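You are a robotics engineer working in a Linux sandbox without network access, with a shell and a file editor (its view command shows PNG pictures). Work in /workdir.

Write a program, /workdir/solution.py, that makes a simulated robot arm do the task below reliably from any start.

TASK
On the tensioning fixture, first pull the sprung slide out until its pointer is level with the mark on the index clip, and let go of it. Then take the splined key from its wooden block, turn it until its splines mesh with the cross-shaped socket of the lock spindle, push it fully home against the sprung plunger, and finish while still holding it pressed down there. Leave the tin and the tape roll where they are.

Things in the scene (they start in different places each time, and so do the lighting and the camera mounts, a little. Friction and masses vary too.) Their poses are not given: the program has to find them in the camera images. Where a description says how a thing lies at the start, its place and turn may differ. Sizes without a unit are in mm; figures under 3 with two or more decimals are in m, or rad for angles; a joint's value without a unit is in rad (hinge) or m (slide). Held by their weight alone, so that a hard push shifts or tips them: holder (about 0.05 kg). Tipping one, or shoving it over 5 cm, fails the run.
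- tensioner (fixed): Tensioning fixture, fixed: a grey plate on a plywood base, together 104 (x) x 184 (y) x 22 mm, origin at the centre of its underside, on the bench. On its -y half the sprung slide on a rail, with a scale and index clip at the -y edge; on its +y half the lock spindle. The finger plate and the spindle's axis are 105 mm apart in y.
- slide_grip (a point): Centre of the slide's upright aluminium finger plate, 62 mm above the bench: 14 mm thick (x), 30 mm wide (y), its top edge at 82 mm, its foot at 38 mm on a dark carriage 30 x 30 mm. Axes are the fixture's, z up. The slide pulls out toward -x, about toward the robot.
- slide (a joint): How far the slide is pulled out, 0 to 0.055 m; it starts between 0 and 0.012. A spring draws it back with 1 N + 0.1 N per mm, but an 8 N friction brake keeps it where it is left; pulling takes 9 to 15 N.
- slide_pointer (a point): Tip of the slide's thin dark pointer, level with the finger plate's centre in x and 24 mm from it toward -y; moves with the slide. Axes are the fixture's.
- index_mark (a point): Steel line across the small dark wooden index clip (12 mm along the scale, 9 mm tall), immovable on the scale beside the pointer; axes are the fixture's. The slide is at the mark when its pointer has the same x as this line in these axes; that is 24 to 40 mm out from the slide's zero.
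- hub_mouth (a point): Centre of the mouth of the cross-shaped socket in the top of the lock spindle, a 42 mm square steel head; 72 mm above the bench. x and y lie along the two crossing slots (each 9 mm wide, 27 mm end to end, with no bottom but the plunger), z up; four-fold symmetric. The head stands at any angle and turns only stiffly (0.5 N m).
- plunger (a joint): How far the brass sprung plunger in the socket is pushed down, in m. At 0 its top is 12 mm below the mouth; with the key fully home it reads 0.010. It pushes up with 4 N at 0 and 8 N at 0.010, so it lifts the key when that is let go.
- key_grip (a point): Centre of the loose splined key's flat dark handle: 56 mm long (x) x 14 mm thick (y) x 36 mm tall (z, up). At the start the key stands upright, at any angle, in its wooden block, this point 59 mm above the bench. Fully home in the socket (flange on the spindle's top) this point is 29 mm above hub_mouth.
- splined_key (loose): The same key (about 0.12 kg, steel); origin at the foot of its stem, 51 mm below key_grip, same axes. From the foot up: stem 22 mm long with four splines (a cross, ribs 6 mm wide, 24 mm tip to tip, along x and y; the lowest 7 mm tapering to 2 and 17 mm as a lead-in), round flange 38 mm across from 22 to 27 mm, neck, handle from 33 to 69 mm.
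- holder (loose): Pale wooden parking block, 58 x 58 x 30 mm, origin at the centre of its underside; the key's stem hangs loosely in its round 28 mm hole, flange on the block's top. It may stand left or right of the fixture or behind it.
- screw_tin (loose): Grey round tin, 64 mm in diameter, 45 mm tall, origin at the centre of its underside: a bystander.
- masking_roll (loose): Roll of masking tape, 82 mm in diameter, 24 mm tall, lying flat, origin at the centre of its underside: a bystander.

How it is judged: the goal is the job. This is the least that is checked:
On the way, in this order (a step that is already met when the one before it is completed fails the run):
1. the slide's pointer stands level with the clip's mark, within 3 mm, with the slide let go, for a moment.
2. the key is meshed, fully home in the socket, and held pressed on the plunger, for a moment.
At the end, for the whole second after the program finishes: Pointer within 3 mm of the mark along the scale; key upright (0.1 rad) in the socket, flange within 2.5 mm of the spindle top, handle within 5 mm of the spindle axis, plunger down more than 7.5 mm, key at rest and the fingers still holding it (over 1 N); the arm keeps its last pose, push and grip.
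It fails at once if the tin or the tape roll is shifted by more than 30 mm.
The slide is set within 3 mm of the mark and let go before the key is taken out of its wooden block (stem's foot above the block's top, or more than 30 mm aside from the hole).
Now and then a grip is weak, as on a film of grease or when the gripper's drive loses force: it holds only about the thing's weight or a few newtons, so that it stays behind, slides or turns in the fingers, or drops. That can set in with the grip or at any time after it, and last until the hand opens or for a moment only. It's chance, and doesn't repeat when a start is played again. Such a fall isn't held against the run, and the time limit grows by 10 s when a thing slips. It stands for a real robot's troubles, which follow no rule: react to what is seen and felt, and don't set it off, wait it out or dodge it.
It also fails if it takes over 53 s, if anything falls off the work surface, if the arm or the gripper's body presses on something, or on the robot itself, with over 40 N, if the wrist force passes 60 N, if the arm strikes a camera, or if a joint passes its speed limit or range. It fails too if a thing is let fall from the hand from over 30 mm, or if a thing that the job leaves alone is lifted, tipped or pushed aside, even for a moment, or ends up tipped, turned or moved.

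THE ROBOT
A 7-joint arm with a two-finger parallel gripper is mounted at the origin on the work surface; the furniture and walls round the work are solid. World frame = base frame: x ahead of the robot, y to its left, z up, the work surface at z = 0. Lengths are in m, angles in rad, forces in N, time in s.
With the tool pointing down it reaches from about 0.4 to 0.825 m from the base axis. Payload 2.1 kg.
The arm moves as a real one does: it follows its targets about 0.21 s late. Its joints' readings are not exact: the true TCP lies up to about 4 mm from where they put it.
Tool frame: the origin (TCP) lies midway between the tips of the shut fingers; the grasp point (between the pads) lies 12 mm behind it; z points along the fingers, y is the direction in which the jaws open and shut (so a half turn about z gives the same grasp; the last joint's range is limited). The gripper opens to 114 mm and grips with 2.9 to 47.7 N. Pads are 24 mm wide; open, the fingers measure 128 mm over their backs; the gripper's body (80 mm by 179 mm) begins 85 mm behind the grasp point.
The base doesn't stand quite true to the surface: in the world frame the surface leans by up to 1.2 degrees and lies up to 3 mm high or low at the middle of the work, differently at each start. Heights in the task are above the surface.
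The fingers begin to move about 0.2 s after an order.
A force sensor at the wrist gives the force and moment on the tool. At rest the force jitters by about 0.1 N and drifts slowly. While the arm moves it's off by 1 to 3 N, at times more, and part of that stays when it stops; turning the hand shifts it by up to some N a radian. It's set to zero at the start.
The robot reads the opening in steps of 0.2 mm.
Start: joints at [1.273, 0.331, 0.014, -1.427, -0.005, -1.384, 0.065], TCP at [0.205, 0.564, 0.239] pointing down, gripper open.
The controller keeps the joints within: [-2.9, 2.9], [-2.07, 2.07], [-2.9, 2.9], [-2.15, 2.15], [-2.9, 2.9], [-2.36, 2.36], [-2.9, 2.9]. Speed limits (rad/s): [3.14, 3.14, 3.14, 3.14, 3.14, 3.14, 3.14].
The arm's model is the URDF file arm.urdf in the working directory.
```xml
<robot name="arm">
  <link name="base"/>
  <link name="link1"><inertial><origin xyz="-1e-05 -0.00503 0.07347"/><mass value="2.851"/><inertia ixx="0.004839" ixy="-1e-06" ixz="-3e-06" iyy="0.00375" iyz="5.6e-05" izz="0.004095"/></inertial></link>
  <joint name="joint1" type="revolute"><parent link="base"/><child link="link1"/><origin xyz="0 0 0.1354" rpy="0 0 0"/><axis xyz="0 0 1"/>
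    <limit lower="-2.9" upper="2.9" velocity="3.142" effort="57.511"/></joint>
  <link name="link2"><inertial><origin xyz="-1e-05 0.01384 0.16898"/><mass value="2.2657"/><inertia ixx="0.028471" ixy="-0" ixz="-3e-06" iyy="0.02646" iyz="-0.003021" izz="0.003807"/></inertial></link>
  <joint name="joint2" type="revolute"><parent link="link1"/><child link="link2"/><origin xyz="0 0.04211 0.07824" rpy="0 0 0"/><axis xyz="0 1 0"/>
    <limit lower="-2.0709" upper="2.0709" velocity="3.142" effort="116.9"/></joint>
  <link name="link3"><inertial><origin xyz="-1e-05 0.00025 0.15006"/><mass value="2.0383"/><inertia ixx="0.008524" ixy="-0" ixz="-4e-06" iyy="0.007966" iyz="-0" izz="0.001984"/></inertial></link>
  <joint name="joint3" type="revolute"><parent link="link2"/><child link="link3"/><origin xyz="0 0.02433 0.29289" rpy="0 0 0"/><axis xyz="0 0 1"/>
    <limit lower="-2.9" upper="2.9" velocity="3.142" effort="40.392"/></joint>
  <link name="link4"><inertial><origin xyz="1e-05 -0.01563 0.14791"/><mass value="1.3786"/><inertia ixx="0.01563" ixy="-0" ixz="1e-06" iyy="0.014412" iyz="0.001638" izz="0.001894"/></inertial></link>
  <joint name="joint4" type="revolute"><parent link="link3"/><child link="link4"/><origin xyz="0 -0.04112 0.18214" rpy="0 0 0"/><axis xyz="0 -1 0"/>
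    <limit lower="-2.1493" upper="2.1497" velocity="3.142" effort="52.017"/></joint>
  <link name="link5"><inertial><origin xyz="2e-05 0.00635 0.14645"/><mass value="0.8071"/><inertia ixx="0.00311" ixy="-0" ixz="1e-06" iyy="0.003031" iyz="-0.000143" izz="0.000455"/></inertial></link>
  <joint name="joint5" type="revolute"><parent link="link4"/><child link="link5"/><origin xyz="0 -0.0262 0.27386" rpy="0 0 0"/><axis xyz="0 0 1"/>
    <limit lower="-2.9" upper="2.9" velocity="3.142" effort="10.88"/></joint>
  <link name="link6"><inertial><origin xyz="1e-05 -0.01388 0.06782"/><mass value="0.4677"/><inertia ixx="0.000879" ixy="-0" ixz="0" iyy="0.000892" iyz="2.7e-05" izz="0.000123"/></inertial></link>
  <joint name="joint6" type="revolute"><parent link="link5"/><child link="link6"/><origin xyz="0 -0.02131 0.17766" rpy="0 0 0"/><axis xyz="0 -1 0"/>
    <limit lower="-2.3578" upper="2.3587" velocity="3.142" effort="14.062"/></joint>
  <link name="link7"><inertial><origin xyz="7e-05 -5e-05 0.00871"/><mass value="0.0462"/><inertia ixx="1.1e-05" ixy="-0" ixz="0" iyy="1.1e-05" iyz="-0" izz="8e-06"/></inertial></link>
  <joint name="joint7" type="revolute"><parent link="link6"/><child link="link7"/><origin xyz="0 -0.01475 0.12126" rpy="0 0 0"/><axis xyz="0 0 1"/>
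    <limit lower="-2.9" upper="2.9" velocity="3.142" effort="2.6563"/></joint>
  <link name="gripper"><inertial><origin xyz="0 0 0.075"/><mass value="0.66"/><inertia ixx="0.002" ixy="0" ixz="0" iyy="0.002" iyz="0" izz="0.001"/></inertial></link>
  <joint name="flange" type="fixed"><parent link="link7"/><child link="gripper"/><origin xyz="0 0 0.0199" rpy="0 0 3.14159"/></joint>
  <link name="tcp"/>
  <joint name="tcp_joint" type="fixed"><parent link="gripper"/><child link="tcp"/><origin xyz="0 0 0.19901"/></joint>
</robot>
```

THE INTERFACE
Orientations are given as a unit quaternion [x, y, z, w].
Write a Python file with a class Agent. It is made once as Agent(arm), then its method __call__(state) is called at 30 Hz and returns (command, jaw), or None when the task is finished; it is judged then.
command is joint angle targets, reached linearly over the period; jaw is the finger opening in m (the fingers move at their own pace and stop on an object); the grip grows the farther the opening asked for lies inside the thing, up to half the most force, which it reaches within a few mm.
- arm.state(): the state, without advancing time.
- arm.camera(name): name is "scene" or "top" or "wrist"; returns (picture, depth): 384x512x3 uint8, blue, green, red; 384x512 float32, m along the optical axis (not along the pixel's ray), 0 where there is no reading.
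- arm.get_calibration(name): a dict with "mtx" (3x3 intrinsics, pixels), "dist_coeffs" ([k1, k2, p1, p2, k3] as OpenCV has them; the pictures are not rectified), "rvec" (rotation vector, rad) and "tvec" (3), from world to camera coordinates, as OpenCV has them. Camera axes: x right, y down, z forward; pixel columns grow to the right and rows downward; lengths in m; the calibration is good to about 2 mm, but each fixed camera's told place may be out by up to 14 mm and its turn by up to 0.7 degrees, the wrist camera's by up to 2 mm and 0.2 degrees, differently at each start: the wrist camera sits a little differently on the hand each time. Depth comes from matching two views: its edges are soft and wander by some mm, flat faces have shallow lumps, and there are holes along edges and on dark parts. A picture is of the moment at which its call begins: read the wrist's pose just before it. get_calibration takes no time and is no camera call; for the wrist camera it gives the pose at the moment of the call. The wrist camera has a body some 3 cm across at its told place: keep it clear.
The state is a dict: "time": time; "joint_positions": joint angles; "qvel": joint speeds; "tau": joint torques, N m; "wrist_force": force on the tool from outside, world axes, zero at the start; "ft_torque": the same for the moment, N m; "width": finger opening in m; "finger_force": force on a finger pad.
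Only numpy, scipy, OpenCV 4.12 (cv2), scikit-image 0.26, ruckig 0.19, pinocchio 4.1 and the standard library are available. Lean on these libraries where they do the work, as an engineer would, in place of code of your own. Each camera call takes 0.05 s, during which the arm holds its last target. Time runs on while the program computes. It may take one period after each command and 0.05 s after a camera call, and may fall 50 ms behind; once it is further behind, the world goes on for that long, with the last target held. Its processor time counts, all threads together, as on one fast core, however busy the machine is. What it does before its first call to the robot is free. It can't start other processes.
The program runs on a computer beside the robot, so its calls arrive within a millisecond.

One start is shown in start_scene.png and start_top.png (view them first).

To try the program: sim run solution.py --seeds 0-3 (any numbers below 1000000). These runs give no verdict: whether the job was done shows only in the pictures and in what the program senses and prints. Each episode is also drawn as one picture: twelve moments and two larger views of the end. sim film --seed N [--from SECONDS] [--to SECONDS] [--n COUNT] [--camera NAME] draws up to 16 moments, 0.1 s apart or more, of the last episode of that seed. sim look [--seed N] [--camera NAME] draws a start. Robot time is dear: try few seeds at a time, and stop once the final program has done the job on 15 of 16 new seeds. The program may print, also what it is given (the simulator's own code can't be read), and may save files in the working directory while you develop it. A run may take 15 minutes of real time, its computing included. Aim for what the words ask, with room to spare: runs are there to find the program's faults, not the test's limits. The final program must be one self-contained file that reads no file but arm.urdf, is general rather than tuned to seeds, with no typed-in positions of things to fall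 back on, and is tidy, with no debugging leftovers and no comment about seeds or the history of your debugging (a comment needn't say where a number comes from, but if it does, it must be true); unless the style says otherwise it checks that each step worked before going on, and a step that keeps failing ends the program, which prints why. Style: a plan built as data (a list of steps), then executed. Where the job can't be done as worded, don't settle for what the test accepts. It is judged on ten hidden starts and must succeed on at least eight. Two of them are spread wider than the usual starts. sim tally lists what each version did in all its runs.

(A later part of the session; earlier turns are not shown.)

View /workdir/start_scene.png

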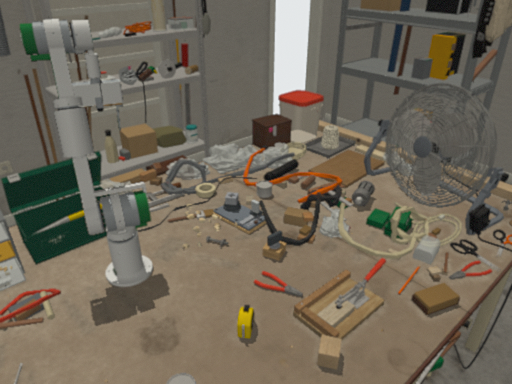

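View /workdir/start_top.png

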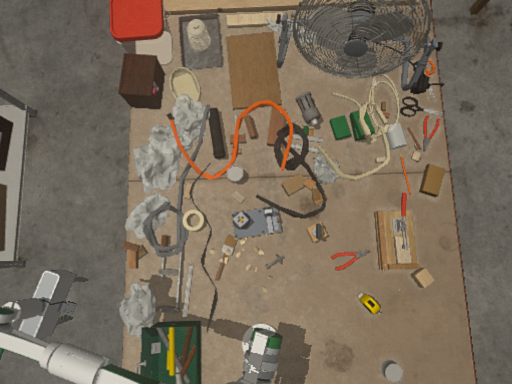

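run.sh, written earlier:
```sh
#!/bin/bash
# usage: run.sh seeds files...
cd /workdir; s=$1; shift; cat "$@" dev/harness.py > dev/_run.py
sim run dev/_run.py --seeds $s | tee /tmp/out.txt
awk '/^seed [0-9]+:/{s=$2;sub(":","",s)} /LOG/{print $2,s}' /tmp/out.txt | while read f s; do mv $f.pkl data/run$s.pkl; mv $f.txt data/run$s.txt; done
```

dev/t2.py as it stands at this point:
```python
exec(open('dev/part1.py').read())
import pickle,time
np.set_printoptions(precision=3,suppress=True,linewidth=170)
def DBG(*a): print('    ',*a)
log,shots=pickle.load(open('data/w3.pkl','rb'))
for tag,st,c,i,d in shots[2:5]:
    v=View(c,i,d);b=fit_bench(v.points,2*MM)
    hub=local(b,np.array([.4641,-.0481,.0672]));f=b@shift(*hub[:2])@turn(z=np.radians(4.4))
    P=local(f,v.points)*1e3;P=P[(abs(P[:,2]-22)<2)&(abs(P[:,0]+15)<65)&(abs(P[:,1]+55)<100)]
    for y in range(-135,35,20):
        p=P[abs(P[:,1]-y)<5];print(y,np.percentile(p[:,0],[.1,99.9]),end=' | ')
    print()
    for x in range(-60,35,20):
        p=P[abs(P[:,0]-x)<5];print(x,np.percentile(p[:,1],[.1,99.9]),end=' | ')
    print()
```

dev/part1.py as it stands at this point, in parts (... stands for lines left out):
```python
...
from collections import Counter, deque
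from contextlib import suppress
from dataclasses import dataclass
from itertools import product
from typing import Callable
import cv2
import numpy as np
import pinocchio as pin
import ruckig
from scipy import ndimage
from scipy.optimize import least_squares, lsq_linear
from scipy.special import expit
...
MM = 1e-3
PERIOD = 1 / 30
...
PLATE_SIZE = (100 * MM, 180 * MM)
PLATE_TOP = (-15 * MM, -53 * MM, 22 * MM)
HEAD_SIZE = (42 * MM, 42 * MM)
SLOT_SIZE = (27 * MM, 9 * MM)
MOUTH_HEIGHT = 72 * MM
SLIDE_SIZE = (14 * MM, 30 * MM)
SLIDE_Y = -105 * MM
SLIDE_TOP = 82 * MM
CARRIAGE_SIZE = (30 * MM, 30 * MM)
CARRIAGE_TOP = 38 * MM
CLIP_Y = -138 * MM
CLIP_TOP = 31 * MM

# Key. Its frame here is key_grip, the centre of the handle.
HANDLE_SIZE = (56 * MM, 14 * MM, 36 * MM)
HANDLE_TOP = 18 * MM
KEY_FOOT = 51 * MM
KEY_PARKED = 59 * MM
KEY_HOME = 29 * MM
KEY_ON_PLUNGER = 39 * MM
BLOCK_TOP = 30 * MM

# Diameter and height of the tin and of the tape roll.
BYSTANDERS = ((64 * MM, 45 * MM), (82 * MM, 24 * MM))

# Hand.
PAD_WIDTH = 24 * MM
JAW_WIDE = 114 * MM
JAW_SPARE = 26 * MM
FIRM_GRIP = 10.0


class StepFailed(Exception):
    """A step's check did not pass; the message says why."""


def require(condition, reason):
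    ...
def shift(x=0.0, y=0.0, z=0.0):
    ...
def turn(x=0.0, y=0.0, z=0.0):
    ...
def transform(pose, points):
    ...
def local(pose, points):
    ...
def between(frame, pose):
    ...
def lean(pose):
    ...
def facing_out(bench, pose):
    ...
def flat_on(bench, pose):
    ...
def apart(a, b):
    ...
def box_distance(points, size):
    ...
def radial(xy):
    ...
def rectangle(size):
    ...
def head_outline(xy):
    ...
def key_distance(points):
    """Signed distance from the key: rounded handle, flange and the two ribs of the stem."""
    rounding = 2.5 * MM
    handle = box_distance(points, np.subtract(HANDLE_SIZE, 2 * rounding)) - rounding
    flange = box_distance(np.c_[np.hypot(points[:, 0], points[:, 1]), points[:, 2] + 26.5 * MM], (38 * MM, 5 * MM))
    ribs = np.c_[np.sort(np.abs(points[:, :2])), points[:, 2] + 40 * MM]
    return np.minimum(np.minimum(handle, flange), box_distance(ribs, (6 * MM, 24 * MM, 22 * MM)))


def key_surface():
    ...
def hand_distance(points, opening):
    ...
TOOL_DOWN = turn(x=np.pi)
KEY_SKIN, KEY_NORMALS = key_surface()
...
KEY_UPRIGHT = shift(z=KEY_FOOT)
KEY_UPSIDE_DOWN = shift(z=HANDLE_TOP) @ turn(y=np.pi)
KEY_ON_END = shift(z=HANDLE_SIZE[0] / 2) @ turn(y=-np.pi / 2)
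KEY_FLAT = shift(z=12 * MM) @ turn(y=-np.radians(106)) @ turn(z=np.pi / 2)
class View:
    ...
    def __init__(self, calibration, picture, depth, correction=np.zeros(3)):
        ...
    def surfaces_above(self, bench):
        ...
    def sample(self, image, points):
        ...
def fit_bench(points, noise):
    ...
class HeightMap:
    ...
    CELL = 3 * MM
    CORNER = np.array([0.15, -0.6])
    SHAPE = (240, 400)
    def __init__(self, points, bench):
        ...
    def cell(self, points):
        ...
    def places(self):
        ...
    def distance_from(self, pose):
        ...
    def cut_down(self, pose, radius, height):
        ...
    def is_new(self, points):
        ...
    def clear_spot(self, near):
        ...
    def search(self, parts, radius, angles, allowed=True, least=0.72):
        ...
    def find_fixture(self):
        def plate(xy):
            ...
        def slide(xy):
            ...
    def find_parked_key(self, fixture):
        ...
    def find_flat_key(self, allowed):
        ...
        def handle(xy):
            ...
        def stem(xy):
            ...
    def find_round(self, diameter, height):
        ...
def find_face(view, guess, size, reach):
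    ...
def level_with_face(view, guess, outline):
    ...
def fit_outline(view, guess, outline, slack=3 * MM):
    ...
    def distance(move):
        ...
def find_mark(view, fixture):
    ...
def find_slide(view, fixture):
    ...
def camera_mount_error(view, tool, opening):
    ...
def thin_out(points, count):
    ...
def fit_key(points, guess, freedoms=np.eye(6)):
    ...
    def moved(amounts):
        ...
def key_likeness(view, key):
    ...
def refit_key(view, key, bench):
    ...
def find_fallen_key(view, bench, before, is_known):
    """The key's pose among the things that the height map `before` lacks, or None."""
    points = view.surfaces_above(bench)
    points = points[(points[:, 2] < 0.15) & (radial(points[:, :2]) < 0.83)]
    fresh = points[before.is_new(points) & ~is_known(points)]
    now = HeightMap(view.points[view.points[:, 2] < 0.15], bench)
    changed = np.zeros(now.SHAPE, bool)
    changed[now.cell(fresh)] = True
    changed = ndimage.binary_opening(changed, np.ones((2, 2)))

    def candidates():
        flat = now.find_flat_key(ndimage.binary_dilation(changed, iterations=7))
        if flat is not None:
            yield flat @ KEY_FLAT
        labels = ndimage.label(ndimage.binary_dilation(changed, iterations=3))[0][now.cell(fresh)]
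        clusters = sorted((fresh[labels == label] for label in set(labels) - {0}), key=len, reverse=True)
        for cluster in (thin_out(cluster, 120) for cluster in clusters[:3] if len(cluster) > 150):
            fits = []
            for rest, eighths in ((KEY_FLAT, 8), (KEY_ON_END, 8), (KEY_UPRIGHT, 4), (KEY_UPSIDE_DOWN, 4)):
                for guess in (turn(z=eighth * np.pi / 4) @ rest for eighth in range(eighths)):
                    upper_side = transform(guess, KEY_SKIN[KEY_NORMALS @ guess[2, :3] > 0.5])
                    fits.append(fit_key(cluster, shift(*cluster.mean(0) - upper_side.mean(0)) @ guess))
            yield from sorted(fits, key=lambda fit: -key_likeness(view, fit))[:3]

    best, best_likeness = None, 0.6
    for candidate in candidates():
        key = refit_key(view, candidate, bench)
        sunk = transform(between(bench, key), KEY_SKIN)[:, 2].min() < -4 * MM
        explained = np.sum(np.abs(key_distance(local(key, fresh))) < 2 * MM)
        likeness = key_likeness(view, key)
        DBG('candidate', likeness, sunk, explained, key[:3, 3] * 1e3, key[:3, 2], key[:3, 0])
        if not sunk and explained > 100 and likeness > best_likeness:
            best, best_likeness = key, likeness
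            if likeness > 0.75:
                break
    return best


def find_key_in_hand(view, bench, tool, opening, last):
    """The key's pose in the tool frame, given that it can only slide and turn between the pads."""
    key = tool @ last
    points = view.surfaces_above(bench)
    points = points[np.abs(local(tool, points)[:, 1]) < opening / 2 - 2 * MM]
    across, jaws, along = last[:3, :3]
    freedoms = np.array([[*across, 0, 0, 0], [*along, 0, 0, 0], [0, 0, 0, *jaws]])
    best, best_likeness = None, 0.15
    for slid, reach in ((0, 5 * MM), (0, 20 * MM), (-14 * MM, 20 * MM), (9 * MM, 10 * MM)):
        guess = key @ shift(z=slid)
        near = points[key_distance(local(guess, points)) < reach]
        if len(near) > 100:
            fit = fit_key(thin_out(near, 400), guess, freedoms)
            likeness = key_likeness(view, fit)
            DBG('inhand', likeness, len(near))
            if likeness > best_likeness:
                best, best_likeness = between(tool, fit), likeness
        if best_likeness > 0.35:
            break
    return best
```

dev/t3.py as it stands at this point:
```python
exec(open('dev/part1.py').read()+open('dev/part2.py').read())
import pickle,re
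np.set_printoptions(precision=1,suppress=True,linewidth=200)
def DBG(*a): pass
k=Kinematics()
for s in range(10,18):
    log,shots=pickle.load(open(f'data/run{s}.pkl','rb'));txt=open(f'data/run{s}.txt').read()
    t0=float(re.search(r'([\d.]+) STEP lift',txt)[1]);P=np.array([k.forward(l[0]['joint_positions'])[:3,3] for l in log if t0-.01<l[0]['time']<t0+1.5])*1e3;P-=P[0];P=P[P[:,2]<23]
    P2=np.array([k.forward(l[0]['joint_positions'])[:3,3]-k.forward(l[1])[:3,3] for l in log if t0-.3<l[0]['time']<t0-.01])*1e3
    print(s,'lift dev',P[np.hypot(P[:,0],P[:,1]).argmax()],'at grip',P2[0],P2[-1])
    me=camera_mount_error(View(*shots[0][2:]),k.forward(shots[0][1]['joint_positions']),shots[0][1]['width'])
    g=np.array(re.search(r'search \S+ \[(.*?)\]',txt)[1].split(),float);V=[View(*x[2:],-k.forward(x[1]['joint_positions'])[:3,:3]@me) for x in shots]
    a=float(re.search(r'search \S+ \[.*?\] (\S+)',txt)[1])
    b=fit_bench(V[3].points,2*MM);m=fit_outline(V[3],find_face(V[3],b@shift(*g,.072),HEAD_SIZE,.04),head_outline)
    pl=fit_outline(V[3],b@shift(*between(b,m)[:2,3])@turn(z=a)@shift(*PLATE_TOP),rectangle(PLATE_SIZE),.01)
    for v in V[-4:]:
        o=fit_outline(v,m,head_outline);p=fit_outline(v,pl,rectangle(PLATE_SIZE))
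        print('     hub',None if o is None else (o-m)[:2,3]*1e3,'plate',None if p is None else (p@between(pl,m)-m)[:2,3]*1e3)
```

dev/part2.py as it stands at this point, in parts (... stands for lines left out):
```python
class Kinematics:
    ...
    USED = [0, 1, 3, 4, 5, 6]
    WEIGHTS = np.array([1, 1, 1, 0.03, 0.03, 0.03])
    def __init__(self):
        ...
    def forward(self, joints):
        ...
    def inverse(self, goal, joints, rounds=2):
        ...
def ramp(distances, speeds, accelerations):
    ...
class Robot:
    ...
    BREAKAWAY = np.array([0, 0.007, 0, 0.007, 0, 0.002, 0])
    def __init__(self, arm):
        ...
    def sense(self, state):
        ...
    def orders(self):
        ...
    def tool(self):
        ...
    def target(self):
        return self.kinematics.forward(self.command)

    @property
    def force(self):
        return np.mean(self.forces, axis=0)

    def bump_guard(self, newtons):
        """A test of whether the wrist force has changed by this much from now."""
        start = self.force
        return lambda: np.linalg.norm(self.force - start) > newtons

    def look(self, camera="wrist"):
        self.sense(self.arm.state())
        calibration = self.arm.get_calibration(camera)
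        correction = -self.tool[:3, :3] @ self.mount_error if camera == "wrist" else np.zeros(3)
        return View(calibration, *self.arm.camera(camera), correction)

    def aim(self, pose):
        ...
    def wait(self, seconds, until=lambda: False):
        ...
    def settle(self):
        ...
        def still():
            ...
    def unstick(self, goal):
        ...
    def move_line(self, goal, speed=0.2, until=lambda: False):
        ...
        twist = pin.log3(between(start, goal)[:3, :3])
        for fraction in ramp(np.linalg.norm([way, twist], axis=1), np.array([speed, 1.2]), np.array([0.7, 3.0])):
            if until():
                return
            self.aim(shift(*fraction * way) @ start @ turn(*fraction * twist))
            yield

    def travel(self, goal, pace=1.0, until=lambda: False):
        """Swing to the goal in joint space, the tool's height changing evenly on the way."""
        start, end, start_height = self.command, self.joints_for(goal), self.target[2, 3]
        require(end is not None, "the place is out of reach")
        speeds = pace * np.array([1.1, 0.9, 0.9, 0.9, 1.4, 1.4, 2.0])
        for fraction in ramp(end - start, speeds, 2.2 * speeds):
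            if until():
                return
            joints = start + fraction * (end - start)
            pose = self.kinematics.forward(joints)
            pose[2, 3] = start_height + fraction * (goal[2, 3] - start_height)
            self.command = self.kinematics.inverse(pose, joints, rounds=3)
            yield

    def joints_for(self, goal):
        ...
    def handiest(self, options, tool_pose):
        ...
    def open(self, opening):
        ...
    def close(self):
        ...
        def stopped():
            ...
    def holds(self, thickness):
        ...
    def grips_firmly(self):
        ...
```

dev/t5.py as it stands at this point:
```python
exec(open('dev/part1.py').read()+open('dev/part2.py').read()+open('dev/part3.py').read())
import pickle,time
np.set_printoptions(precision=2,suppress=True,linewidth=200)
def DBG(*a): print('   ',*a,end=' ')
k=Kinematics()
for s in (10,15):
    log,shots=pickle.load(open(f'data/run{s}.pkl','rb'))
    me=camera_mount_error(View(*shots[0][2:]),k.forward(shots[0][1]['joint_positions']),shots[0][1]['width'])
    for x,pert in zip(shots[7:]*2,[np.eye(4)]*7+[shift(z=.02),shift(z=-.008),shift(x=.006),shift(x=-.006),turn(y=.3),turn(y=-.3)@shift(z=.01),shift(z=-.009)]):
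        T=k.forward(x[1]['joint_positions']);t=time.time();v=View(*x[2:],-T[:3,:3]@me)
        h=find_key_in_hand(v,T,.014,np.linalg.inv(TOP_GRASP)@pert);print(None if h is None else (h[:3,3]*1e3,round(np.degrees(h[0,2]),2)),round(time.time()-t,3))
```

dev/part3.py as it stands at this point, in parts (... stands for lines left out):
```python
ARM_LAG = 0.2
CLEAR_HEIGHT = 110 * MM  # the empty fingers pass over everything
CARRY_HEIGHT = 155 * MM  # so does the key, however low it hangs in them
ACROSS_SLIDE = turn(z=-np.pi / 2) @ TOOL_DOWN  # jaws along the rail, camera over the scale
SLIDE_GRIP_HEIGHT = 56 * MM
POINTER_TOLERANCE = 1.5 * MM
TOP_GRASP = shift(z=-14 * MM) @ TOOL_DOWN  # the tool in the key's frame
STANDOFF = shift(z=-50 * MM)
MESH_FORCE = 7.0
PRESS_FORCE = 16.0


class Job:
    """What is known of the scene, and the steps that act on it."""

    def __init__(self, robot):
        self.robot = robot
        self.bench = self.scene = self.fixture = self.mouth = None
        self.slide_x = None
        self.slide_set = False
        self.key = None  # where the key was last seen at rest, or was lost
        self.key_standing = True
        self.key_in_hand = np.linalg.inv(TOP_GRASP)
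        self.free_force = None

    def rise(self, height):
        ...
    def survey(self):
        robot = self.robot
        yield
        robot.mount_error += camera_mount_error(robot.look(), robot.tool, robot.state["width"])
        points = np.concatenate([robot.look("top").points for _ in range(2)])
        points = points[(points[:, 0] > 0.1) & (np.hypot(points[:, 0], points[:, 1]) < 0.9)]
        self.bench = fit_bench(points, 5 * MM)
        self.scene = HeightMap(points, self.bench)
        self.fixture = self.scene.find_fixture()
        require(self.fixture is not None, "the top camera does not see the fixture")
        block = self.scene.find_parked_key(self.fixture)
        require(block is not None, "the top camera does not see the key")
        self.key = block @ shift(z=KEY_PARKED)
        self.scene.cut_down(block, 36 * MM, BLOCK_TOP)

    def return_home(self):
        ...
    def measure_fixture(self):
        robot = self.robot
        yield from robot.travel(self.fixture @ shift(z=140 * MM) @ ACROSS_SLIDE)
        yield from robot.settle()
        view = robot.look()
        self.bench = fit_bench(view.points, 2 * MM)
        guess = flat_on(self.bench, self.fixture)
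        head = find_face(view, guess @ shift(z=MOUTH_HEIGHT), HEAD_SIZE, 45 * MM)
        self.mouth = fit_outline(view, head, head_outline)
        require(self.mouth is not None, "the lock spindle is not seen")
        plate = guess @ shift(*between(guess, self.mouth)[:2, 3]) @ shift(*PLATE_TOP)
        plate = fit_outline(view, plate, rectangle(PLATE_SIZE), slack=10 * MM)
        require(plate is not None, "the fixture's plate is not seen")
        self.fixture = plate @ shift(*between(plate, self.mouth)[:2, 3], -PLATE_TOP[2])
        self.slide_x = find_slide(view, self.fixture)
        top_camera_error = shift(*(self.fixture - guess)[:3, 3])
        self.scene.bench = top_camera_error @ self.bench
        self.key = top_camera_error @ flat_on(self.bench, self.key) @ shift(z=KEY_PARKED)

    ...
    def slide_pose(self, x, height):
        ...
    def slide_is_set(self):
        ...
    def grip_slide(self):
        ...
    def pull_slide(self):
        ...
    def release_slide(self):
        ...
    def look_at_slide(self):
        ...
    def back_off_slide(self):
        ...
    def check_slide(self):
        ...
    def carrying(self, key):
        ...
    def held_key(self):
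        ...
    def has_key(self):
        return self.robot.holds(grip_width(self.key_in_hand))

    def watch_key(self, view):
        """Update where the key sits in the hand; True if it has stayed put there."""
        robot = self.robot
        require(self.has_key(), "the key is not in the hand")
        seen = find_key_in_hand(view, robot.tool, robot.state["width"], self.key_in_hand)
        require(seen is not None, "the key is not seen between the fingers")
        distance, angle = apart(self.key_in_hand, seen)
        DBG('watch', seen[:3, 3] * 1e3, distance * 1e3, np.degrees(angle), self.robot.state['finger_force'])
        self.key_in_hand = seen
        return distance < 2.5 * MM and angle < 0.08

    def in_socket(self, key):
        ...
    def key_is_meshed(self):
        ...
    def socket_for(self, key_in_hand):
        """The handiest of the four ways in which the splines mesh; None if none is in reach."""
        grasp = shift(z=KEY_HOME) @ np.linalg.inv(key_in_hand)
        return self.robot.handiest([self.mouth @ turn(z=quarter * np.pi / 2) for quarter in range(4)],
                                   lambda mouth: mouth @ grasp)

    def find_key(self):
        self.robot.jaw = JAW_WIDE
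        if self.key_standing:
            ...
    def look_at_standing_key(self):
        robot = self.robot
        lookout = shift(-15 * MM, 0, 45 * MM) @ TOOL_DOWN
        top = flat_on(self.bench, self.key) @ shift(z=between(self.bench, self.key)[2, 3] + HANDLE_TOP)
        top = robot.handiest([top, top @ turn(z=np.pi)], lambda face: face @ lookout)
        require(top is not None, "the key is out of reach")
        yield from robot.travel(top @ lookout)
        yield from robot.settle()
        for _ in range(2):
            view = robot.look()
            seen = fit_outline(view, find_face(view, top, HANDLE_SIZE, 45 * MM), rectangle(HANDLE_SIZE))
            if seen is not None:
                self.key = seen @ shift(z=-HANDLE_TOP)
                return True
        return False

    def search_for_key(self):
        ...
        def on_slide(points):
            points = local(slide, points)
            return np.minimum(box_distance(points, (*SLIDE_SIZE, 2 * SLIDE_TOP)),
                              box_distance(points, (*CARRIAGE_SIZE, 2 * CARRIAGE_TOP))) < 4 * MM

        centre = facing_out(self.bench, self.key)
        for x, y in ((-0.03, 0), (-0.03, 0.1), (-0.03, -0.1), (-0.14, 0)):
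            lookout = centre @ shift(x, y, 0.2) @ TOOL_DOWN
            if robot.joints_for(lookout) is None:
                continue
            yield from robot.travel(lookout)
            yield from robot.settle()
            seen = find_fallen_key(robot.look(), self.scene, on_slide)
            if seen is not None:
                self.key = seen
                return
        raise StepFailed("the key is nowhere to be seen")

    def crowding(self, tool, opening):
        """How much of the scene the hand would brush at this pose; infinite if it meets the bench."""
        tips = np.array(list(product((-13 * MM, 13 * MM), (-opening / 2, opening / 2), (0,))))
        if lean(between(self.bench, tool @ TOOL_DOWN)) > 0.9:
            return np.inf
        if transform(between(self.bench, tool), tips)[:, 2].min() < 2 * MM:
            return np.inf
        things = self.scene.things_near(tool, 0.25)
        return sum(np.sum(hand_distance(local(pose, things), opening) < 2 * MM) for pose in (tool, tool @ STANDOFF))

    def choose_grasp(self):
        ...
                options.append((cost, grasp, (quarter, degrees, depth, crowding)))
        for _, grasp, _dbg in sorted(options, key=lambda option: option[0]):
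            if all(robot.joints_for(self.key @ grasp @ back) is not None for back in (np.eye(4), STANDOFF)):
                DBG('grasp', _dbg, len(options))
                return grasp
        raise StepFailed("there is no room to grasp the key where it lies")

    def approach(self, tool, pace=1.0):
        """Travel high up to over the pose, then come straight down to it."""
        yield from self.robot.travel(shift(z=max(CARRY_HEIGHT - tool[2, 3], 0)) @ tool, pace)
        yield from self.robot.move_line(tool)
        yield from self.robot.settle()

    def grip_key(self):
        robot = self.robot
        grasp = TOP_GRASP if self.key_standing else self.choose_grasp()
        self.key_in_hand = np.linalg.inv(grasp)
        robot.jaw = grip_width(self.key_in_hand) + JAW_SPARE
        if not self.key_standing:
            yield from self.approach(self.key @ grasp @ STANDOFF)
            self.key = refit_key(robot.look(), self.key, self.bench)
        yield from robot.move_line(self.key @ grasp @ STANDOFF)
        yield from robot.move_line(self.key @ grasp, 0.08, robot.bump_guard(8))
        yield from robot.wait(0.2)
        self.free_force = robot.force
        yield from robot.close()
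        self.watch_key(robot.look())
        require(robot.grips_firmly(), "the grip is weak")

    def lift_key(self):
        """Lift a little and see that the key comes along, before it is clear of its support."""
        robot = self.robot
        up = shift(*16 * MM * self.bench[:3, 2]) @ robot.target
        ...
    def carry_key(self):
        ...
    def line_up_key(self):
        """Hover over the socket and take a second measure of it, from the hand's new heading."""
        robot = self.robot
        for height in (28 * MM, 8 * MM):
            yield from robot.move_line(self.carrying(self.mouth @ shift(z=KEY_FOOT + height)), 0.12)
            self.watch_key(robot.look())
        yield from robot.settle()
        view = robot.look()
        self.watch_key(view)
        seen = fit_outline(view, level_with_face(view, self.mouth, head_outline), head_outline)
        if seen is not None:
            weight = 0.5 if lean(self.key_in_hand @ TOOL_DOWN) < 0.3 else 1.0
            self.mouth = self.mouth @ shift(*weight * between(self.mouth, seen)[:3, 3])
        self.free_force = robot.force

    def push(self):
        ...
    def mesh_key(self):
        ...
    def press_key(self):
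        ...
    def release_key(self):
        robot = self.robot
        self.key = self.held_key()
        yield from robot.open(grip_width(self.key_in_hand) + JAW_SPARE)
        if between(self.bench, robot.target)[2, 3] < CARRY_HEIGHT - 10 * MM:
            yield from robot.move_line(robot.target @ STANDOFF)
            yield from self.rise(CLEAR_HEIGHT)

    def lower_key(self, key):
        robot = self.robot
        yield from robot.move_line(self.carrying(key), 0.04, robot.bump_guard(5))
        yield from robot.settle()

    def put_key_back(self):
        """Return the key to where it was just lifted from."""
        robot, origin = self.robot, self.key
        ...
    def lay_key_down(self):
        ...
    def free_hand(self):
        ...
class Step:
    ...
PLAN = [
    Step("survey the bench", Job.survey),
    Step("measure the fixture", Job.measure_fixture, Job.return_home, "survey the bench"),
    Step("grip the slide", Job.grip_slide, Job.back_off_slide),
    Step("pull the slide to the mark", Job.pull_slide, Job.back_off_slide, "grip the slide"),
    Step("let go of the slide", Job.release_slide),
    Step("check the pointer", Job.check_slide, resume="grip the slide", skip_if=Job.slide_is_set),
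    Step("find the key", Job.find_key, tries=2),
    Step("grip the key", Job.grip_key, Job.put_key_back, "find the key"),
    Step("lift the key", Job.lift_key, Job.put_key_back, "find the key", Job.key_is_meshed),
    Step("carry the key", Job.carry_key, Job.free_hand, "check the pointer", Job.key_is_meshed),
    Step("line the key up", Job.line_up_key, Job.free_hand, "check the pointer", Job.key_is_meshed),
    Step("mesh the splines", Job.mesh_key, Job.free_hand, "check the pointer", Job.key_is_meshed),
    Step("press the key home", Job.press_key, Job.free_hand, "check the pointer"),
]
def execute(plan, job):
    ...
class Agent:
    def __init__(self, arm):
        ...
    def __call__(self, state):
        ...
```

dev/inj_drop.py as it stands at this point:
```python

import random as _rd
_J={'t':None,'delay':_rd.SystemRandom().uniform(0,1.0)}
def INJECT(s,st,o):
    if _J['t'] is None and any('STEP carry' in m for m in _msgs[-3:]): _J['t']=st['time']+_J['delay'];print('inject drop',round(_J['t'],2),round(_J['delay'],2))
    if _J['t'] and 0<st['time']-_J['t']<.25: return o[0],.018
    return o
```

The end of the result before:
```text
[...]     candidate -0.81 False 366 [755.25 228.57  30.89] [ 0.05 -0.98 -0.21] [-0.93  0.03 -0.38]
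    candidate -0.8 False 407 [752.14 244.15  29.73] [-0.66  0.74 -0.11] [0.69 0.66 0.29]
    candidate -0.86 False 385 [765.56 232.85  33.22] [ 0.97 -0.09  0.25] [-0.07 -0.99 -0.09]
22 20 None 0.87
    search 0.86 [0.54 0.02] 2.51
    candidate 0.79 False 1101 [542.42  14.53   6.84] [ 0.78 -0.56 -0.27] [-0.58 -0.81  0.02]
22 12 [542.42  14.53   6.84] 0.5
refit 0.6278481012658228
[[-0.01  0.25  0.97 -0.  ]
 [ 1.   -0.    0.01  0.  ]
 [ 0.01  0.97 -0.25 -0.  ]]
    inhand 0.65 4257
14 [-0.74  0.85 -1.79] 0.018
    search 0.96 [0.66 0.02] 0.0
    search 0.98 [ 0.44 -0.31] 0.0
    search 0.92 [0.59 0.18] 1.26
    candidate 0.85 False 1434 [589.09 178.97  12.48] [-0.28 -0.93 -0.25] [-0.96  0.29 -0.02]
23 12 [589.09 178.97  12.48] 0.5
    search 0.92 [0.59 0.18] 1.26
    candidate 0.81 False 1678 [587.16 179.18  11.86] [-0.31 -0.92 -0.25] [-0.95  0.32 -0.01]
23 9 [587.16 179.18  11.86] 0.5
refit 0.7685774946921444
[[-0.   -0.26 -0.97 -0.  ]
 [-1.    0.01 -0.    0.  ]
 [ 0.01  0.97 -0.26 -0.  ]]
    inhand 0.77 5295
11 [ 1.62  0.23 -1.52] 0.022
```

```bash
cd /workdir; python3 - <<'E'
def rep(s,a,b):
    assert a in s,a
    return s.replace(a,b)
s=open('dev/part1.py').read()
s=rep(s,'''    fresh = points[before.is_new(points) & ~is_known(points)]
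''','''    fresh = thin_out(points[before.is_new(points) & ~is_known(points)], 30000)
    if len(fresh) < 100:
        return None
    colours = view.sample(view.picture, fresh[None])[0].astype(float)
    fresh = fresh[np.ptp(colours, axis=1) < 0.3 * colours.max(1) + 6]  # the key is grey all over
''')
s=rep(s,"None, 0.6\n","None, 0.3\n");s=rep(s,"likeness > 0.75","likeness > 0.65");s=rep(s,"best_likeness > 0.35","best_likeness > 0.33")
open('dev/part1.py','w').write(s)

s=open('dev/part2.py').read()
a=s.index("    def bump_guard");b=s.index("    def look(self");s=s[:a]+s[b:]
s=rep(s,'''    def travel(''','''    def feel_toward(self, goal, speed, newtons):
        """Move straight, but ease off on meeting this much force; True if nothing was met."""
        start = self.force

        def bumped():
            return np.linalg.norm(self.force - start) > newtons

        yield from self.move_line(goal, speed, bumped)
        yield from self.wait(0.3, bumped)
        if bumped():
            self.aim(self.tool)
        return not bumped()

    def travel(''')
open('dev/part2.py','w').write(s)

s=open('dev/part3.py').read()
s=s.replace("grip_width(self.key_in_hand)","self.grip_width")
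s=rep(s,'''        self.free_force = None
''','''        self.grip_width = HANDLE_SIZE[1]
        self.free_force = None
''')
s=rep(s,"self.fixture = self.mouth = None","self.fixture = self.mouth = self.block = self.obstacles = None")
s=rep(s,'''        block = self.scene.find_parked_key(self.fixture)
        require(block is not None, "the top camera does not see the key")
        self.key = block @ shift(z=KEY_PARKED)
        self.scene.cut_down(block, 36 * MM, BLOCK_TOP)''','''        self.block = self.scene.find_parked_key(self.fixture)
        require(self.block is not None, "the top camera does not see the key")
        self.scene.cut_down(self.block, 36 * MM, BLOCK_TOP)''')
s=rep(s,'''        self.key = top_camera_error @ flat_on(self.bench, self.key) @ shift(z=KEY_PARKED)''','''        self.block = top_camera_error @ flat_on(self.bench, self.block)
        self.key = self.block @ shift(z=KEY_PARKED)''')
s=rep(s,'''        grasp = shift(z=KEY_HOME) @ np.linalg.inv(key_in_hand)
        return self.robot.handiest([self.mouth @ turn(z=quarter * np.pi / 2) for quarter in range(4)],
                                   lambda mouth: mouth @ grasp)''','''        grasp = shift(z=KEY_HOME) @ np.linalg.inv(key_in_hand)
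        if lean(grasp @ TOOL_DOWN) > 1.45:
            return None
        slide_top = transform(self.fixture, np.array([[self.slide_x, SLIDE_Y, SLIDE_TOP - 10 * MM]]))
        mouths = [self.mouth @ turn(z=quarter * np.pi / 2) for quarter in range(4)]
        mouths = [mouth for mouth in mouths if hand_distance(local(mouth @ grasp, slide_top), self.grip_width) > 22 * MM]
        return self.robot.handiest(mouths, lambda mouth: mouth @ grasp)''')
s=rep(s,'''            seen = find_fallen_key(robot.look(), self.scene, on_slide)
            if seen is not None:
                self.key = seen
                return''','''            view = robot.look()
            seen = find_fallen_key(view, self.bench, self.scene, on_slide)
            if seen is not None:
                self.key = seen
                self.obstacles = self.things_round_key(view)
                return''')
a=s.index("    def crowding");b=s.index("    def approach")
s=s[:a]+'''    def things_round_key(self, view):
        """Points on the things that must not be touched, and points on loose clutter."""
        points = view.surfaces_above(self.bench)[::2]
        points = points[(radial(points - self.key[:3, 3]) < 0.2) & (points[:, 2] < 0.15)]
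        points = points[key_distance(local(self.key, points)) > 5 * MM]
        solid = box_distance(local(self.fixture, points)[:, :2] - PLATE_TOP[:2], PLATE_SIZE) < 3 * MM
        things = [(self.scene.find_round(*size), size[0] / 2) for size in BYSTANDERS] + [(self.block, 41 * MM)]
        for place, radius in things:
            if place is not None:
                solid |= radial(local(place, points)[:, :2]) < radius + 10 * MM
        return points[solid], points[~solid]

    def crowding(self, tool, opening):
        """How much clutter the hand would brush on its way in; infinite if it meets anything solid."""
        tips = np.array(list(product((-13 * MM, 13 * MM), (-opening / 2, opening / 2), (0,))))
        on_bench = between(self.bench, tool)
        if lean(on_bench @ TOOL_DOWN) > 0.9 or transform(on_bench, tips)[:, 2].min() < 2 * MM:
            return np.inf
        solid, loose = (sum(np.sum(hand_distance(local(tool @ shift(z=-back), points), opening) < 3 * MM)
                            for back in (0, 50 * MM)) for points in self.obstacles)
        return np.inf if solid > 2 else loose

    def choose_grasp(self):
        """A grasp on the fallen key and its width; if possible one that can go straight to the socket."""
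        robot, options = self.robot, []
        for grasp, width, cost in key_grasps():
            tool = self.key @ grasp
            cost += (self.crowding(tool, width + JAW_SNUG) / 100 + 2 * lean(tool @ TOOL_DOWN) ** 2
                     + 0.1 * apart(robot.tool, tool)[1])
            if np.isfinite(cost):
                options.append((cost, grasp, width))
        second_best = None
        for _, grasp, width in sorted(options, key=lambda option: option[0]):
            if all(robot.joints_for(self.key @ grasp @ back) is not None for back in (np.eye(4), STANDOFF)):
                DBG('grasp', _, width, np.degrees(lean(grasp @ TOOL_DOWN)), grasp[:3, 3] * 1e3, len(options))
                if self.socket_for(np.linalg.inv(grasp)) is not None:
                    return grasp, width
                second_best = second_best or (grasp, width)
        require(second_best, "there is no room to grasp the key where it lies")
        return second_best

'''+s[b:]
s=rep(s,'''

class Job:''','''

def key_grasps():
    """Ways to hold the key: the tool's pose in the key's frame, the width held, and a cost."""
    for quarter, degrees in product(range(4), range(-135, 136, 15)):
        slant = turn(z=quarter * np.pi / 2) @ turn(y=np.radians(degrees))
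        if quarter % 2 or abs(degrees) <= 90:  # otherwise the flange is in the fingers' way
            for depth in (14 * MM, 8 * MM, 2 * MM):
                yield (slant @ shift(z=-depth) @ TOOL_DOWN, HANDLE_SIZE[1 - quarter % 2],
                       np.radians(degrees) ** 2 - 40 * depth)
        if abs(degrees) >= 90:
            yield shift(z=-44 * MM) @ slant @ shift(z=-10 * MM) @ TOOL_DOWN, STEM_WIDTH, 6.0


class Job:''')
a=s.index("    def grip_key");b=s.index("        self.free_force = robot.force\n        yield from robot.close()")
s=s[:a]+'''    def grip_key(self):
        robot = self.robot
        grasp, self.grip_width = (TOP_GRASP, HANDLE_SIZE[1]) if self.key_standing else self.choose_grasp()
        self.key_in_hand = np.linalg.inv(grasp)
        robot.jaw = self.grip_width + (JAW_SPARE if self.key_standing else JAW_SNUG)
        if not self.key_standing:
            yield from self.approach(self.key @ grasp @ STANDOFF)
            view = robot.look()
            self.key = refit_key(view, self.key, self.bench)
            DBG('refit', key_likeness(view, self.key))
            require(key_likeness(view, self.key) > 0.2, "from close by, that is not the key")
        yield from robot.move_line(self.key @ grasp @ STANDOFF)
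        unhindered = yield from robot.feel_toward(self.key @ grasp, 0.08, 10)
        require(unhindered, "the fingers met something on the way to the key")
'''+s[b:]
s=rep(s,"find_key_in_hand(view, robot.tool","find_key_in_hand(view, self.bench, robot.tool")
s=rep(s,'''    def lower_key(self, key):
        robot = self.robot
        yield from robot.move_line(self.carrying(key), 0.04, robot.bump_guard(5))
        yield from robot.settle()
''','''    def lower_key(self, key):
        yield from self.robot.feel_toward(self.carrying(key), 0.03, 5)
''')
open('dev/part3.py','w').write(s)
s=open('dev/part1.py').read()
s=rep(s,"JAW_SPARE = 26 * MM\n","JAW_SPARE = 26 * MM\nJAW_SNUG = 16 * MM\n");s=rep(s,"KEY_FOOT =","STEM_WIDTH = 24 * MM\nKEY_FOOT =");s=rep(s,"(6 * MM, 24 * MM, 22 * MM)","(6 * MM, STEM_WIDTH, 22 * MM)")
open('dev/part1.py','w').write(s)
E
sed -i 's/uniform(0,1.0)/uniform(0.2,1.5)/' dev/inj_drop.py
dev/run.sh 21-24 dev/part[123].py dev/noslide.py dev/inj_drop.py;  for s in 21 22 23 24; do echo == $s; sed -n '/FAIL/,$p' data/run$s.txt | grep -v "inhand\|search\|watch" | head -50; done
```

```text
seed 21: ran (33.79 s, 10.57 s of it while the program computed)
  peaks (forces smoothed over 0.04 s; joint_speed as a share of its limit): {'wrist_N': 1.78, 'joint_speed': 0.63}
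  printed:
    inject drop 11.19 1.15
    could not carry the key: the key is not in the hand
    could not find the key: the key is nowhere to be seen
    could not find the key: the key is nowhere to be seen
    giving up after 2 tries
    LOG data/r969043
seed 22: ran (43.38 s, 3.73 s of it while the program computed)
  peaks (forces smoothed over 0.04 s; joint_speed as a share of its limit): {'wrist_N': 17.31, 'joint_speed': 0.61}
  printed:
    inject drop 10.2 0.74
    could not carry the key: the key is not in the hand
    could not grip the key: the fingers met something on the way to the key
    could not grip the key: the fingers met something on the way to the key
    could not grip the key: the fingers met something on the way to the key
    could not grip the key: the fingers met something on the way to the key
    giving up after 4 tries
    LOG data/r869163
seed 23: ran (23.05 s, 4.57 s of it while the program computed)
  peaks (forces smoothed over 0.04 s; joint_speed as a share of its limit): {'wrist_N': 2.2, 'joint_speed': 0.63}
  printed:
    inject drop 9.79 0.38
    could not carry the key: the key is not in the hand
    could not grip the key: there is no room to grasp the key where it lies
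    could not grip the key: there is no room to grasp the key where it lies
    could not grip the key: there is no room to grasp the key where it lies
    could not grip the key: there is no room to grasp the key where it lies
    giving up after 4 tries
    LOG data/r239946
seed 24: ran (50.84 s, 3.94 s of it while the program computed)
  peaks (forces smoothed over 0.04 s; joint_speed as a share of its limit): {'wrist_N': 1.56, 'joint_speed': 0.63}
  printed:
    inject drop 10.12 0.4
    could not carry the key: the key is not in the hand
    could not carry the key: the key cannot be stood in the socket with this grasp
    could not carry the key: the key cannot be stood in the socket with this grasp
    could not carry the key: the key cannot be stood in the socket with this grasp
    giving up after 4 tries
    LOG data/r659509
seed 21 drawn, picture: /workdir/pics/film_28_21.png
seed 22 drawn, picture: /workdir/pics/film_28_22.png
seed 23 drawn, picture: /workdir/pics/film_28_23.png
seed 24 drawn, picture: /workdir/pics/film_28_24.png
4 run
== 21
11.53 FAIL the key is not in the hand
12.04 STEP find the key
13.11 candidate -0.1481 False 22 [ 456.95 -126.45   20.18] [ 0.14 -0.98 -0.16] [-0.99 -0.13 -0.07]
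13.11 candidate -0.6656 False 528 [ 637.91 -202.87   49.76] [-0.21 -0.31 -0.93] [-0.93 -0.22  0.29]
13.11 candidate -1.3541 False 565 [ 627.15 -177.32   60.62] [0.67 0.73 0.07] [ 0.63 -0.63  0.45]
13.11 candidate -0.9669 False 590 [ 632.08 -205.74   63.23] [-0.29 -0.87 -0.39] [-0.89  0.4  -0.23]
15.28 candidate -0.5760 False 17 [572.54 267.15   8.24] [ 0.35  0.9  -0.26] [ 0.94 -0.35  0.03]
15.28 candidate -0.6054 False 157 [623.54 333.84  46.33] [ 0.99 -0.12 -0.07] [-0.13 -0.97 -0.2 ]
15.28 candidate -0.6418 False 120 [598.15 353.12  39.46] [-0.37  0.93 -0.09] [-0.74 -0.23  0.64]
15.28 candidate -1.0240 False 157 [627.66 316.77  35.71] [ 0.92 -0.23 -0.33] [ 0.07  0.91 -0.42]
15.28 candidate -0.0166 False 244 [470.43 381.42  57.78] [-0.75  0.64 -0.18] [-0.13  0.13  0.98]
15.28 candidate -0.1304 False 257 [475.49 372.61  58.54] [ 0.25 -0.54 -0.81] [-0.69  0.49 -0.54]
15.28 candidate -0.4569 False 131 [490.5  367.95  72.23] [ 0.9  -0.42  0.1 ] [-0.26 -0.73 -0.64]
15.28 candidate -0.4661 False 167 [426.26 386.8   51.48] [ 0.99 -0.06  0.13] [-0.09  0.38  0.92]
15.28 candidate -0.6175 False 179 [408.79 395.48  62.21] [0.66 0.19 0.73] [ 0.72 -0.42 -0.55]
15.28 candidate -0.4862 False 168 [422.72 389.22  51.86] [0.97 0.03 0.25] [-0.24  0.38  0.89]
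18.65 candidate -0.0865 False 18 [ 453.31 -125.04   19.76] [ 0.08 -0.98 -0.18] [-1.   -0.06 -0.07]
18.65 candidate -0.7640 False 530 [ 635.74 -182.48   49.81] [ 0.72  0.69 -0.02] [ 0.26 -0.25  0.93]
18.65 candidate -0.9079 False 515 [ 619.97 -195.3    59.73] [-0.89  0.16 -0.44] [0.08 0.98 0.19]
18.65 candidate -0.9618 False 523 [ 618.34 -198.63   57.91] [-0.79 -0.37 -0.49] [-0.39  0.92 -0.07]
18.65 candidate -0.6635 False 222 [ 596.09 -323.63   35.52] [0.1  1.   0.01] [ 0.71 -0.07  0.7 ]
18.65 candidate -0.7972 False 218 [ 594.79 -328.24   39.8 ] [-0.04  1.    0.09] [ 0.87 -0.01  0.49]
18.65 candidate -0.8584 False 207 [ 609.5  -338.72   33.81] [ 0.45  0.16 -0.88] [-0.24 -0.93 -0.29]
21.38 candidate -0.1171 False 53 [ 464.01 -132.9    19.38] [ 0.1  -0.98 -0.19] [-0.99 -0.09 -0.06]
21.38 FAIL the key is nowhere to be seen
21.38 STEP find the key
23.34 candidate -0.1839 False 23 [ 457.88 -128.84   19.87] [ 0.15 -0.98 -0.16] [-0.99 -0.13 -0.08]
23.34 candidate -0.7633 False 542 [ 629.53 -200.98   46.25] [-0.53 -0.51 -0.68] [-0.6  -0.34  0.73]
23.34 candidate -1.0279 False 573 [ 640.52 -188.7    50.26] [ 0.81  0.54 -0.23] [0.22 0.08 0.97]
23.34 candidate -1.0151 False 479 [ 617.28 -189.64   53.62] [-0.86  0.05 -0.51] [-0.37 -0.75  0.55]
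23.34 candidate -1.3548 False 140 [612.38 236.29   8.96] [ 0.94  0.13 -0.3 ] [ 0.2  -0.96  0.19]
23.34 candidate -1.1089 False 132 [622.11 213.81  11.48] [ 0.69 -0.72 -0.08] [-0.68 -0.68  0.28]
23.34 candidate -1.0655 False 137 [615.6  216.24  12.36] [ 0.62 -0.78 -0.04] [-0.75 -0.61  0.24]
25.79 candidate -0.5937 False 9 [573.05 267.24   8.43] [ 0.35  0.93 -0.15] [ 0.94 -0.35  0.02]
25.79 candidate -0.6484 False 146 [627.75 324.21  31.7 ] [ 0.9  -0.1  -0.42] [ 0.09 -0.9   0.41]
25.79 candidate -0.6515 False 171 [617.08 314.39  28.94] [ 0.59 -0.59 -0.55] [-0.78 -0.23 -0.59]
25.79 candidate -0.7000 False 116 [612.1  318.53  30.91] [-0.68 -0.44 -0.59] [-0.7   0.65  0.31]
25.79 candidate -0.0022 False 229 [468.94 383.1   59.1 ] [-0.74  0.65 -0.18] [-0.14  0.1   0.98]
25.79 candidate -0.3949 False 222 [485.1  367.6   65.46] [ 0.63 -0.59 -0.51] [-0.34  0.38 -0.86]
25.79 candidate -0.3798 False 299 [480.02 372.06  63.76] [-0.37  0.27 -0.89] [-0.61  0.65  0.45]
25.79 candidate -0.3747 False 185 [427.53 388.57  51.55] [0.98 0.   0.2 ] [-0.19  0.28  0.94]
25.79 candidate -0.6704 False 169 [409.55 394.46  62.53] [0.69 0.17 0.71] [ 0.71 -0.38 -0.6 ]
25.79 candidate -0.3930 False 183 [427.   391.77  52.63] [0.97 0.12 0.22] [-0.24  0.14  0.96]
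29.06 candidate -0.1224 False 23 [ 457.52 -121.46   20.25] [ 0.16 -0.98 -0.15] [-0.99 -0.15 -0.09]
29.06 candidate -0.9539 False 536 [ 628.97 -180.11   54.61] [ 0.69  0.73 -0.01] [ 0.53 -0.49  0.69]
29.06 candidate -0.8542 False 525 [ 622.22 -196.01   59.38] [-0.8  -0.26 -0.54] [-0.24  0.96 -0.12]
29.06 candidate -1.0126 False 520 [ 627.15 -208.36   61.51] [-0.3  -0.9  -0.31] [ 0.83 -0.41  0.37]
29.06 candidate -0.5308 False 201 [ 597.77 -321.96   36.12] [ 0.03  1.   -0.07] [0.73 0.03 0.69]
29.06 candidate -0.9097 False 208 [ 596.54 -330.09   39.48] [-0.14  0.99 -0.07] [0.83 0.15 0.54]
29.06 candidate -0.8531 False 216 [ 609.92 -338.36   34.28] [ 0.5   0.14 -0.85] [-0.24 -0.93 -0.29]
== 22
10.51 FAIL the key is not in the hand
10.99 STEP find the key
12.89 candidate 0.6902 False 1161 [544.58  13.28   7.03] [ 0.96 -0.08 -0.28] [-0.08 -1.    0.01]
12.89 STEP grip the key
12.89 grasp 2.8222 0.0560 75.0000 [ 0.    1.93 -0.52] 18
12.89 grasp 3.1479 0.0560 90.0000 [ 0.  2. -0.] 18
12.89 grasp 3.9026 0.0560 105.0000 [0.   7.73 2.07] 18
12.89 grasp 4.1426 0.0560 105.0000 [0.   1.93 0.52] 18
12.89 grasp 5.7108 0.0560 120.0000 [0.   1.73 1.  ] 18
12.89 grasp 6.0142 0.0240 105.0000 [  0.     9.66 -41.41] 18
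12.89 grasp 6.1443 0.0240 120.0000 [  0.     8.66 -39.  ] 18
12.89 grasp 6.1905 0.0240 90.0000 [  0.  10. -44.] 18
16.52 refit 0.6127
17.87 FAIL the fingers met something on the way to the key
19.57 STEP find the key
21.13 candidate 0.8317 False 1026 [544.01  13.27   7.07] [ 0.96 -0.09 -0.28] [-0.09 -1.    0.01]
21.13 STEP grip the key
21.13 grasp 2.8368 0.0560 75.0000 [ 0.    1.93 -0.52] 18
21.13 grasp 3.1599 0.0560 90.0000 [ 0.  2. -0.] 18
21.13 grasp 3.9614 0.0560 105.0000 [0.   7.73 2.07] 18
21.13 grasp 4.1814 0.0560 105.0000 [0.   1.93 0.52] 18
21.13 grasp 5.6183 0.0560 120.0000 [0.   1.73 1.  ] 18
21.13 grasp 6.0130 0.0240 105.0000 [  0.     9.66 -41.41] 18
21.13 grasp 6.1418 0.0240 120.0000 [  0.     8.66 -39.  ] 18
21.13 grasp 6.1925 0.0240 90.0000 [  0.  10. -44.] 18
24.60 refit 0.6684
25.95 FAIL the fingers met something on the way to the key
27.65 STEP find the key
29.22 candidate 0.8377 False 1041 [543.56  13.47   7.14] [ 0.96 -0.08 -0.28] [-0.08 -1.    0.01]
29.22 STEP grip the key
29.22 grasp 2.8635 0.0560 75.0000 [ 0.    1.93 -0.52] 18
29.22 grasp 3.2077 0.0560 90.0000 [ 0.  2. -0.] 18
29.22 grasp 4.0302 0.0560 105.0000 [0.   7.73 2.07] 18
29.22 grasp 4.2602 0.0560 105.0000 [0.   1.93 0.52] 18
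29.22 grasp 5.6591 0.0560 120.0000 [0.   1.73 1.  ] 18
29.22 grasp 6.0118 0.0240 105.0000 [  0.     9.66 -41.41] 18
29.22 grasp 6.1426 0.0240 120.0000 [  0.     8.66 -39.  ] 18
29.22 grasp 6.1903 0.0240 90.0000 [  0.  10. -44.] 18
32.68 refit 0.5671
34.03 FAIL the fingers met something on the way to the key
35.73 STEP find the key
37.30 candidate 0.7916 False 1021 [543.99  13.39   7.03] [ 0.96 -0.11 -0.28] [-0.1  -0.99  0.02]
37.30 STEP grip the key
37.30 grasp 2.8044 0.0560 75.0000 [ 0.    1.93 -0.52] 18
37.30 grasp 3.1740 0.0560 90.0000 [ 0.  2. -0.] 18
37.30 grasp 3.9932 0.0560 105.0000 [0.   7.73 2.07] 18
37.30 grasp 4.2332 0.0560 105.0000 [0.   1.93 0.52] 18
37.30 grasp 5.6556 0.0560 120.0000 [0.   1.73 1.  ] 18
37.30 grasp 6.0148 0.0240 105.0000 [  0.     9.66 -41.41] 18
37.30 grasp 6.1491 0.0240 120.0000 [  0.     8.66 -39.  ] 18
== 23
10.10 FAIL the key is not in the hand
10.58 STEP find the key
12.65 candidate -0.2246 False 560 [526.65  41.95  13.82] [ 0.82 -0.51 -0.26] [-0.5  -0.86  0.1 ]
12.65 candidate 0.6820 False 1381 [507.15  21.8   20.4 ] [ 0.17 -0.98 -0.02] [-0.89 -0.17  0.43]
12.65 STEP grip the key
12.65 FAIL there is no room to grasp the key where it lies
14.43 STEP find the key
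16.09 candidate -0.2176 False 528 [527.98  42.41  13.67] [ 0.82 -0.51 -0.26] [-0.51 -0.85  0.06]
16.09 candidate 0.8137 False 1350 [506.27  23.05  20.43] [ 0.15 -0.99 -0.01] [-0.89 -0.14  0.43]
16.09 STEP grip the key
16.09 FAIL there is no room to grasp the key where it lies
17.85 STEP find the key
18.58 candidate -0.3533 False 515 [527.07  44.58  14.42] [ 0.83 -0.49 -0.26] [-0.5  -0.87  0.06]
18.58 candidate 0.7675 False 1355 [506.33  23.82  20.55] [ 0.15 -0.99 -0.01] [-0.89 -0.13  0.43]
18.58 STEP grip the key
18.58 FAIL there is no room to grasp the key where it lies
20.33 STEP find the key
20.77 candidate -0.2275 False 556 [527.28  43.31  14.03] [ 0.77 -0.58 -0.25] [-0.57 -0.81  0.11]
20.77 candidate 0.7818 False 1337 [506.5   23.19  20.49] [ 0.15 -0.99 -0.01] [-0.89 -0.14  0.43]
20.77 STEP grip the key
20.77 FAIL there is no room to grasp the key where it lies
== 24
10.43 FAIL the key is not in the hand
10.92 STEP find the key
12.95 candidate 0.6335 False 578 [ 464.75 -123.78    6.15] [ 0.12  0.96 -0.24] [ 0.99 -0.12  0.02]
12.95 candidate -0.3722 True 291 [ 458.74 -125.46    7.09] [-0.13  0.98 -0.17] [-0.67  0.04  0.74]
12.95 candidate -0.4279 True 335 [ 446.36 -150.59    4.82] [-0.08 -0.98 -0.17] [ 0.73 -0.18  0.66]
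12.95 candidate -0.5904 True 312 [ 468.71 -132.21    1.72] [ 0.38  0.6  -0.71] [ 0.74 -0.65 -0.16]
12.95 candidate -0.4009 False 402 [ 635.83 -185.63   44.32] [-0.67 -0.33 -0.67] [-0.36 -0.65  0.67]
12.95 candidate -0.2917 False 382 [ 652.95 -184.9    47.98] [ 0.9   0.4  -0.18] [0.16 0.08 0.98]
12.95 candidate -0.1569 False 327 [ 649.72 -180.47   48.02] [ 0.78  0.62 -0.07] [ 0.12 -0.04  0.99]
12.95 candidate -0.4515 False 298 [ 382.25 -535.67   35.3 ] [ 0.11  0.16 -0.98] [0.99 0.   0.11]
12.95 candidate -0.7104 False 184 [ 389.79 -533.95   29.25] [ 0.93  0.03 -0.36] [ 0.36 -0.04  0.93]
12.95 candidate -0.9225 False 208 [ 373.03 -539.66   27.5 ] [-0.76 -0.18 -0.62] [-0.65  0.16  0.75]
12.95 STEP grip the key
12.95 grasp 3.4008 0.0560 105.0000 [0.   1.93 0.52] 12
12.95 grasp 3.4722 0.0560 105.0000 [0.   1.93 0.52] 12
12.95 grasp 4.5859 0.0560 120.0000 [0.   1.73 1.  ] 12
12.95 grasp 4.6561 0.0560 120.0000 [0.   1.73 1.  ] 12
12.95 grasp 6.1224 0.0240 105.0000 [  0.     9.66 -41.41] 12
12.95 grasp 6.1937 0.0240 105.0000 [  0.     9.66 -41.41] 12
12.95 grasp 6.2445 0.0240 90.0000 [  0.  10. -44.] 12
12.95 grasp 6.2794 0.0240 120.0000 [  0.     8.66 -39.  ] 12
12.95 grasp 6.3144 0.0240 90.0000 [  0.  10. -44.] 12
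12.95 grasp 6.3496 0.0240 120.0000 [  0.     8.66 -39.  ] 12
12.95 grasp 6.7151 0.0240 135.0000 [  0.     7.07 -36.93] 12
12.95 grasp 6.7819 0.0240 135.0000 [  0.     7.07 -36.93] 12
17.62 refit 0.6314
19.64 STEP lift the key
21.51 STEP carry the key
21.51 FAIL the key cannot be stood in the socket with this grasp
26.99 STEP find the key
28.89 candidate 0.8586 False 1421 [ 409.3  -231.8     3.52] [ 0.74  0.62 -0.25] [ 0.64 -0.77 -0.  ]
28.89 STEP grip the key
28.89 grasp 2.6423 0.0560 90.0000 [ 0.  2. -0.] 14
28.89 grasp 2.7127 0.0560 90.0000 [ 0.  2. -0.] 14
28.89 grasp 3.3997 0.0560 105.0000 [0.   1.93 0.52] 14
28.89 grasp 3.4715 0.0560 105.0000 [0.   1.93 0.52] 14
28.89 grasp 4.5733 0.0560 120.0000 [0.   1.73 1.  ] 14
28.89 grasp 4.6439 0.0560 120.0000 [0.   1.73 1.  ] 14
28.89 grasp 6.1213 0.0240 105.0000 [  0.     9.66 -41.41] 14
28.89 grasp 6.1931 0.0240 105.0000 [  0.     9.66 -41.41] 14
28.89 grasp 6.2549 0.0240 90.0000 [  0.  10. -44.] 14
28.89 grasp 6.2668 0.0240 120.0000 [  0.     8.66 -39.  ] 14
28.89 grasp 6.3253 0.0240 90.0000 [  0.  10. -44.] 14
28.89 grasp 6.3375 0.0240 120.0000 [  0.     8.66 -39.  ] 14
28.89 grasp 6.6910 0.0240 135.0000 [  0.     7.07 -36.93] 14
28.89 grasp 6.7583 0.0240 135.0000 [  0.     7.07 -36.93] 14
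32.13 refit 0.6828
34.18 STEP lift the key
36.05 STEP carry the key
36.05 FAIL the key cannot be stood in the socket with this grasp
```

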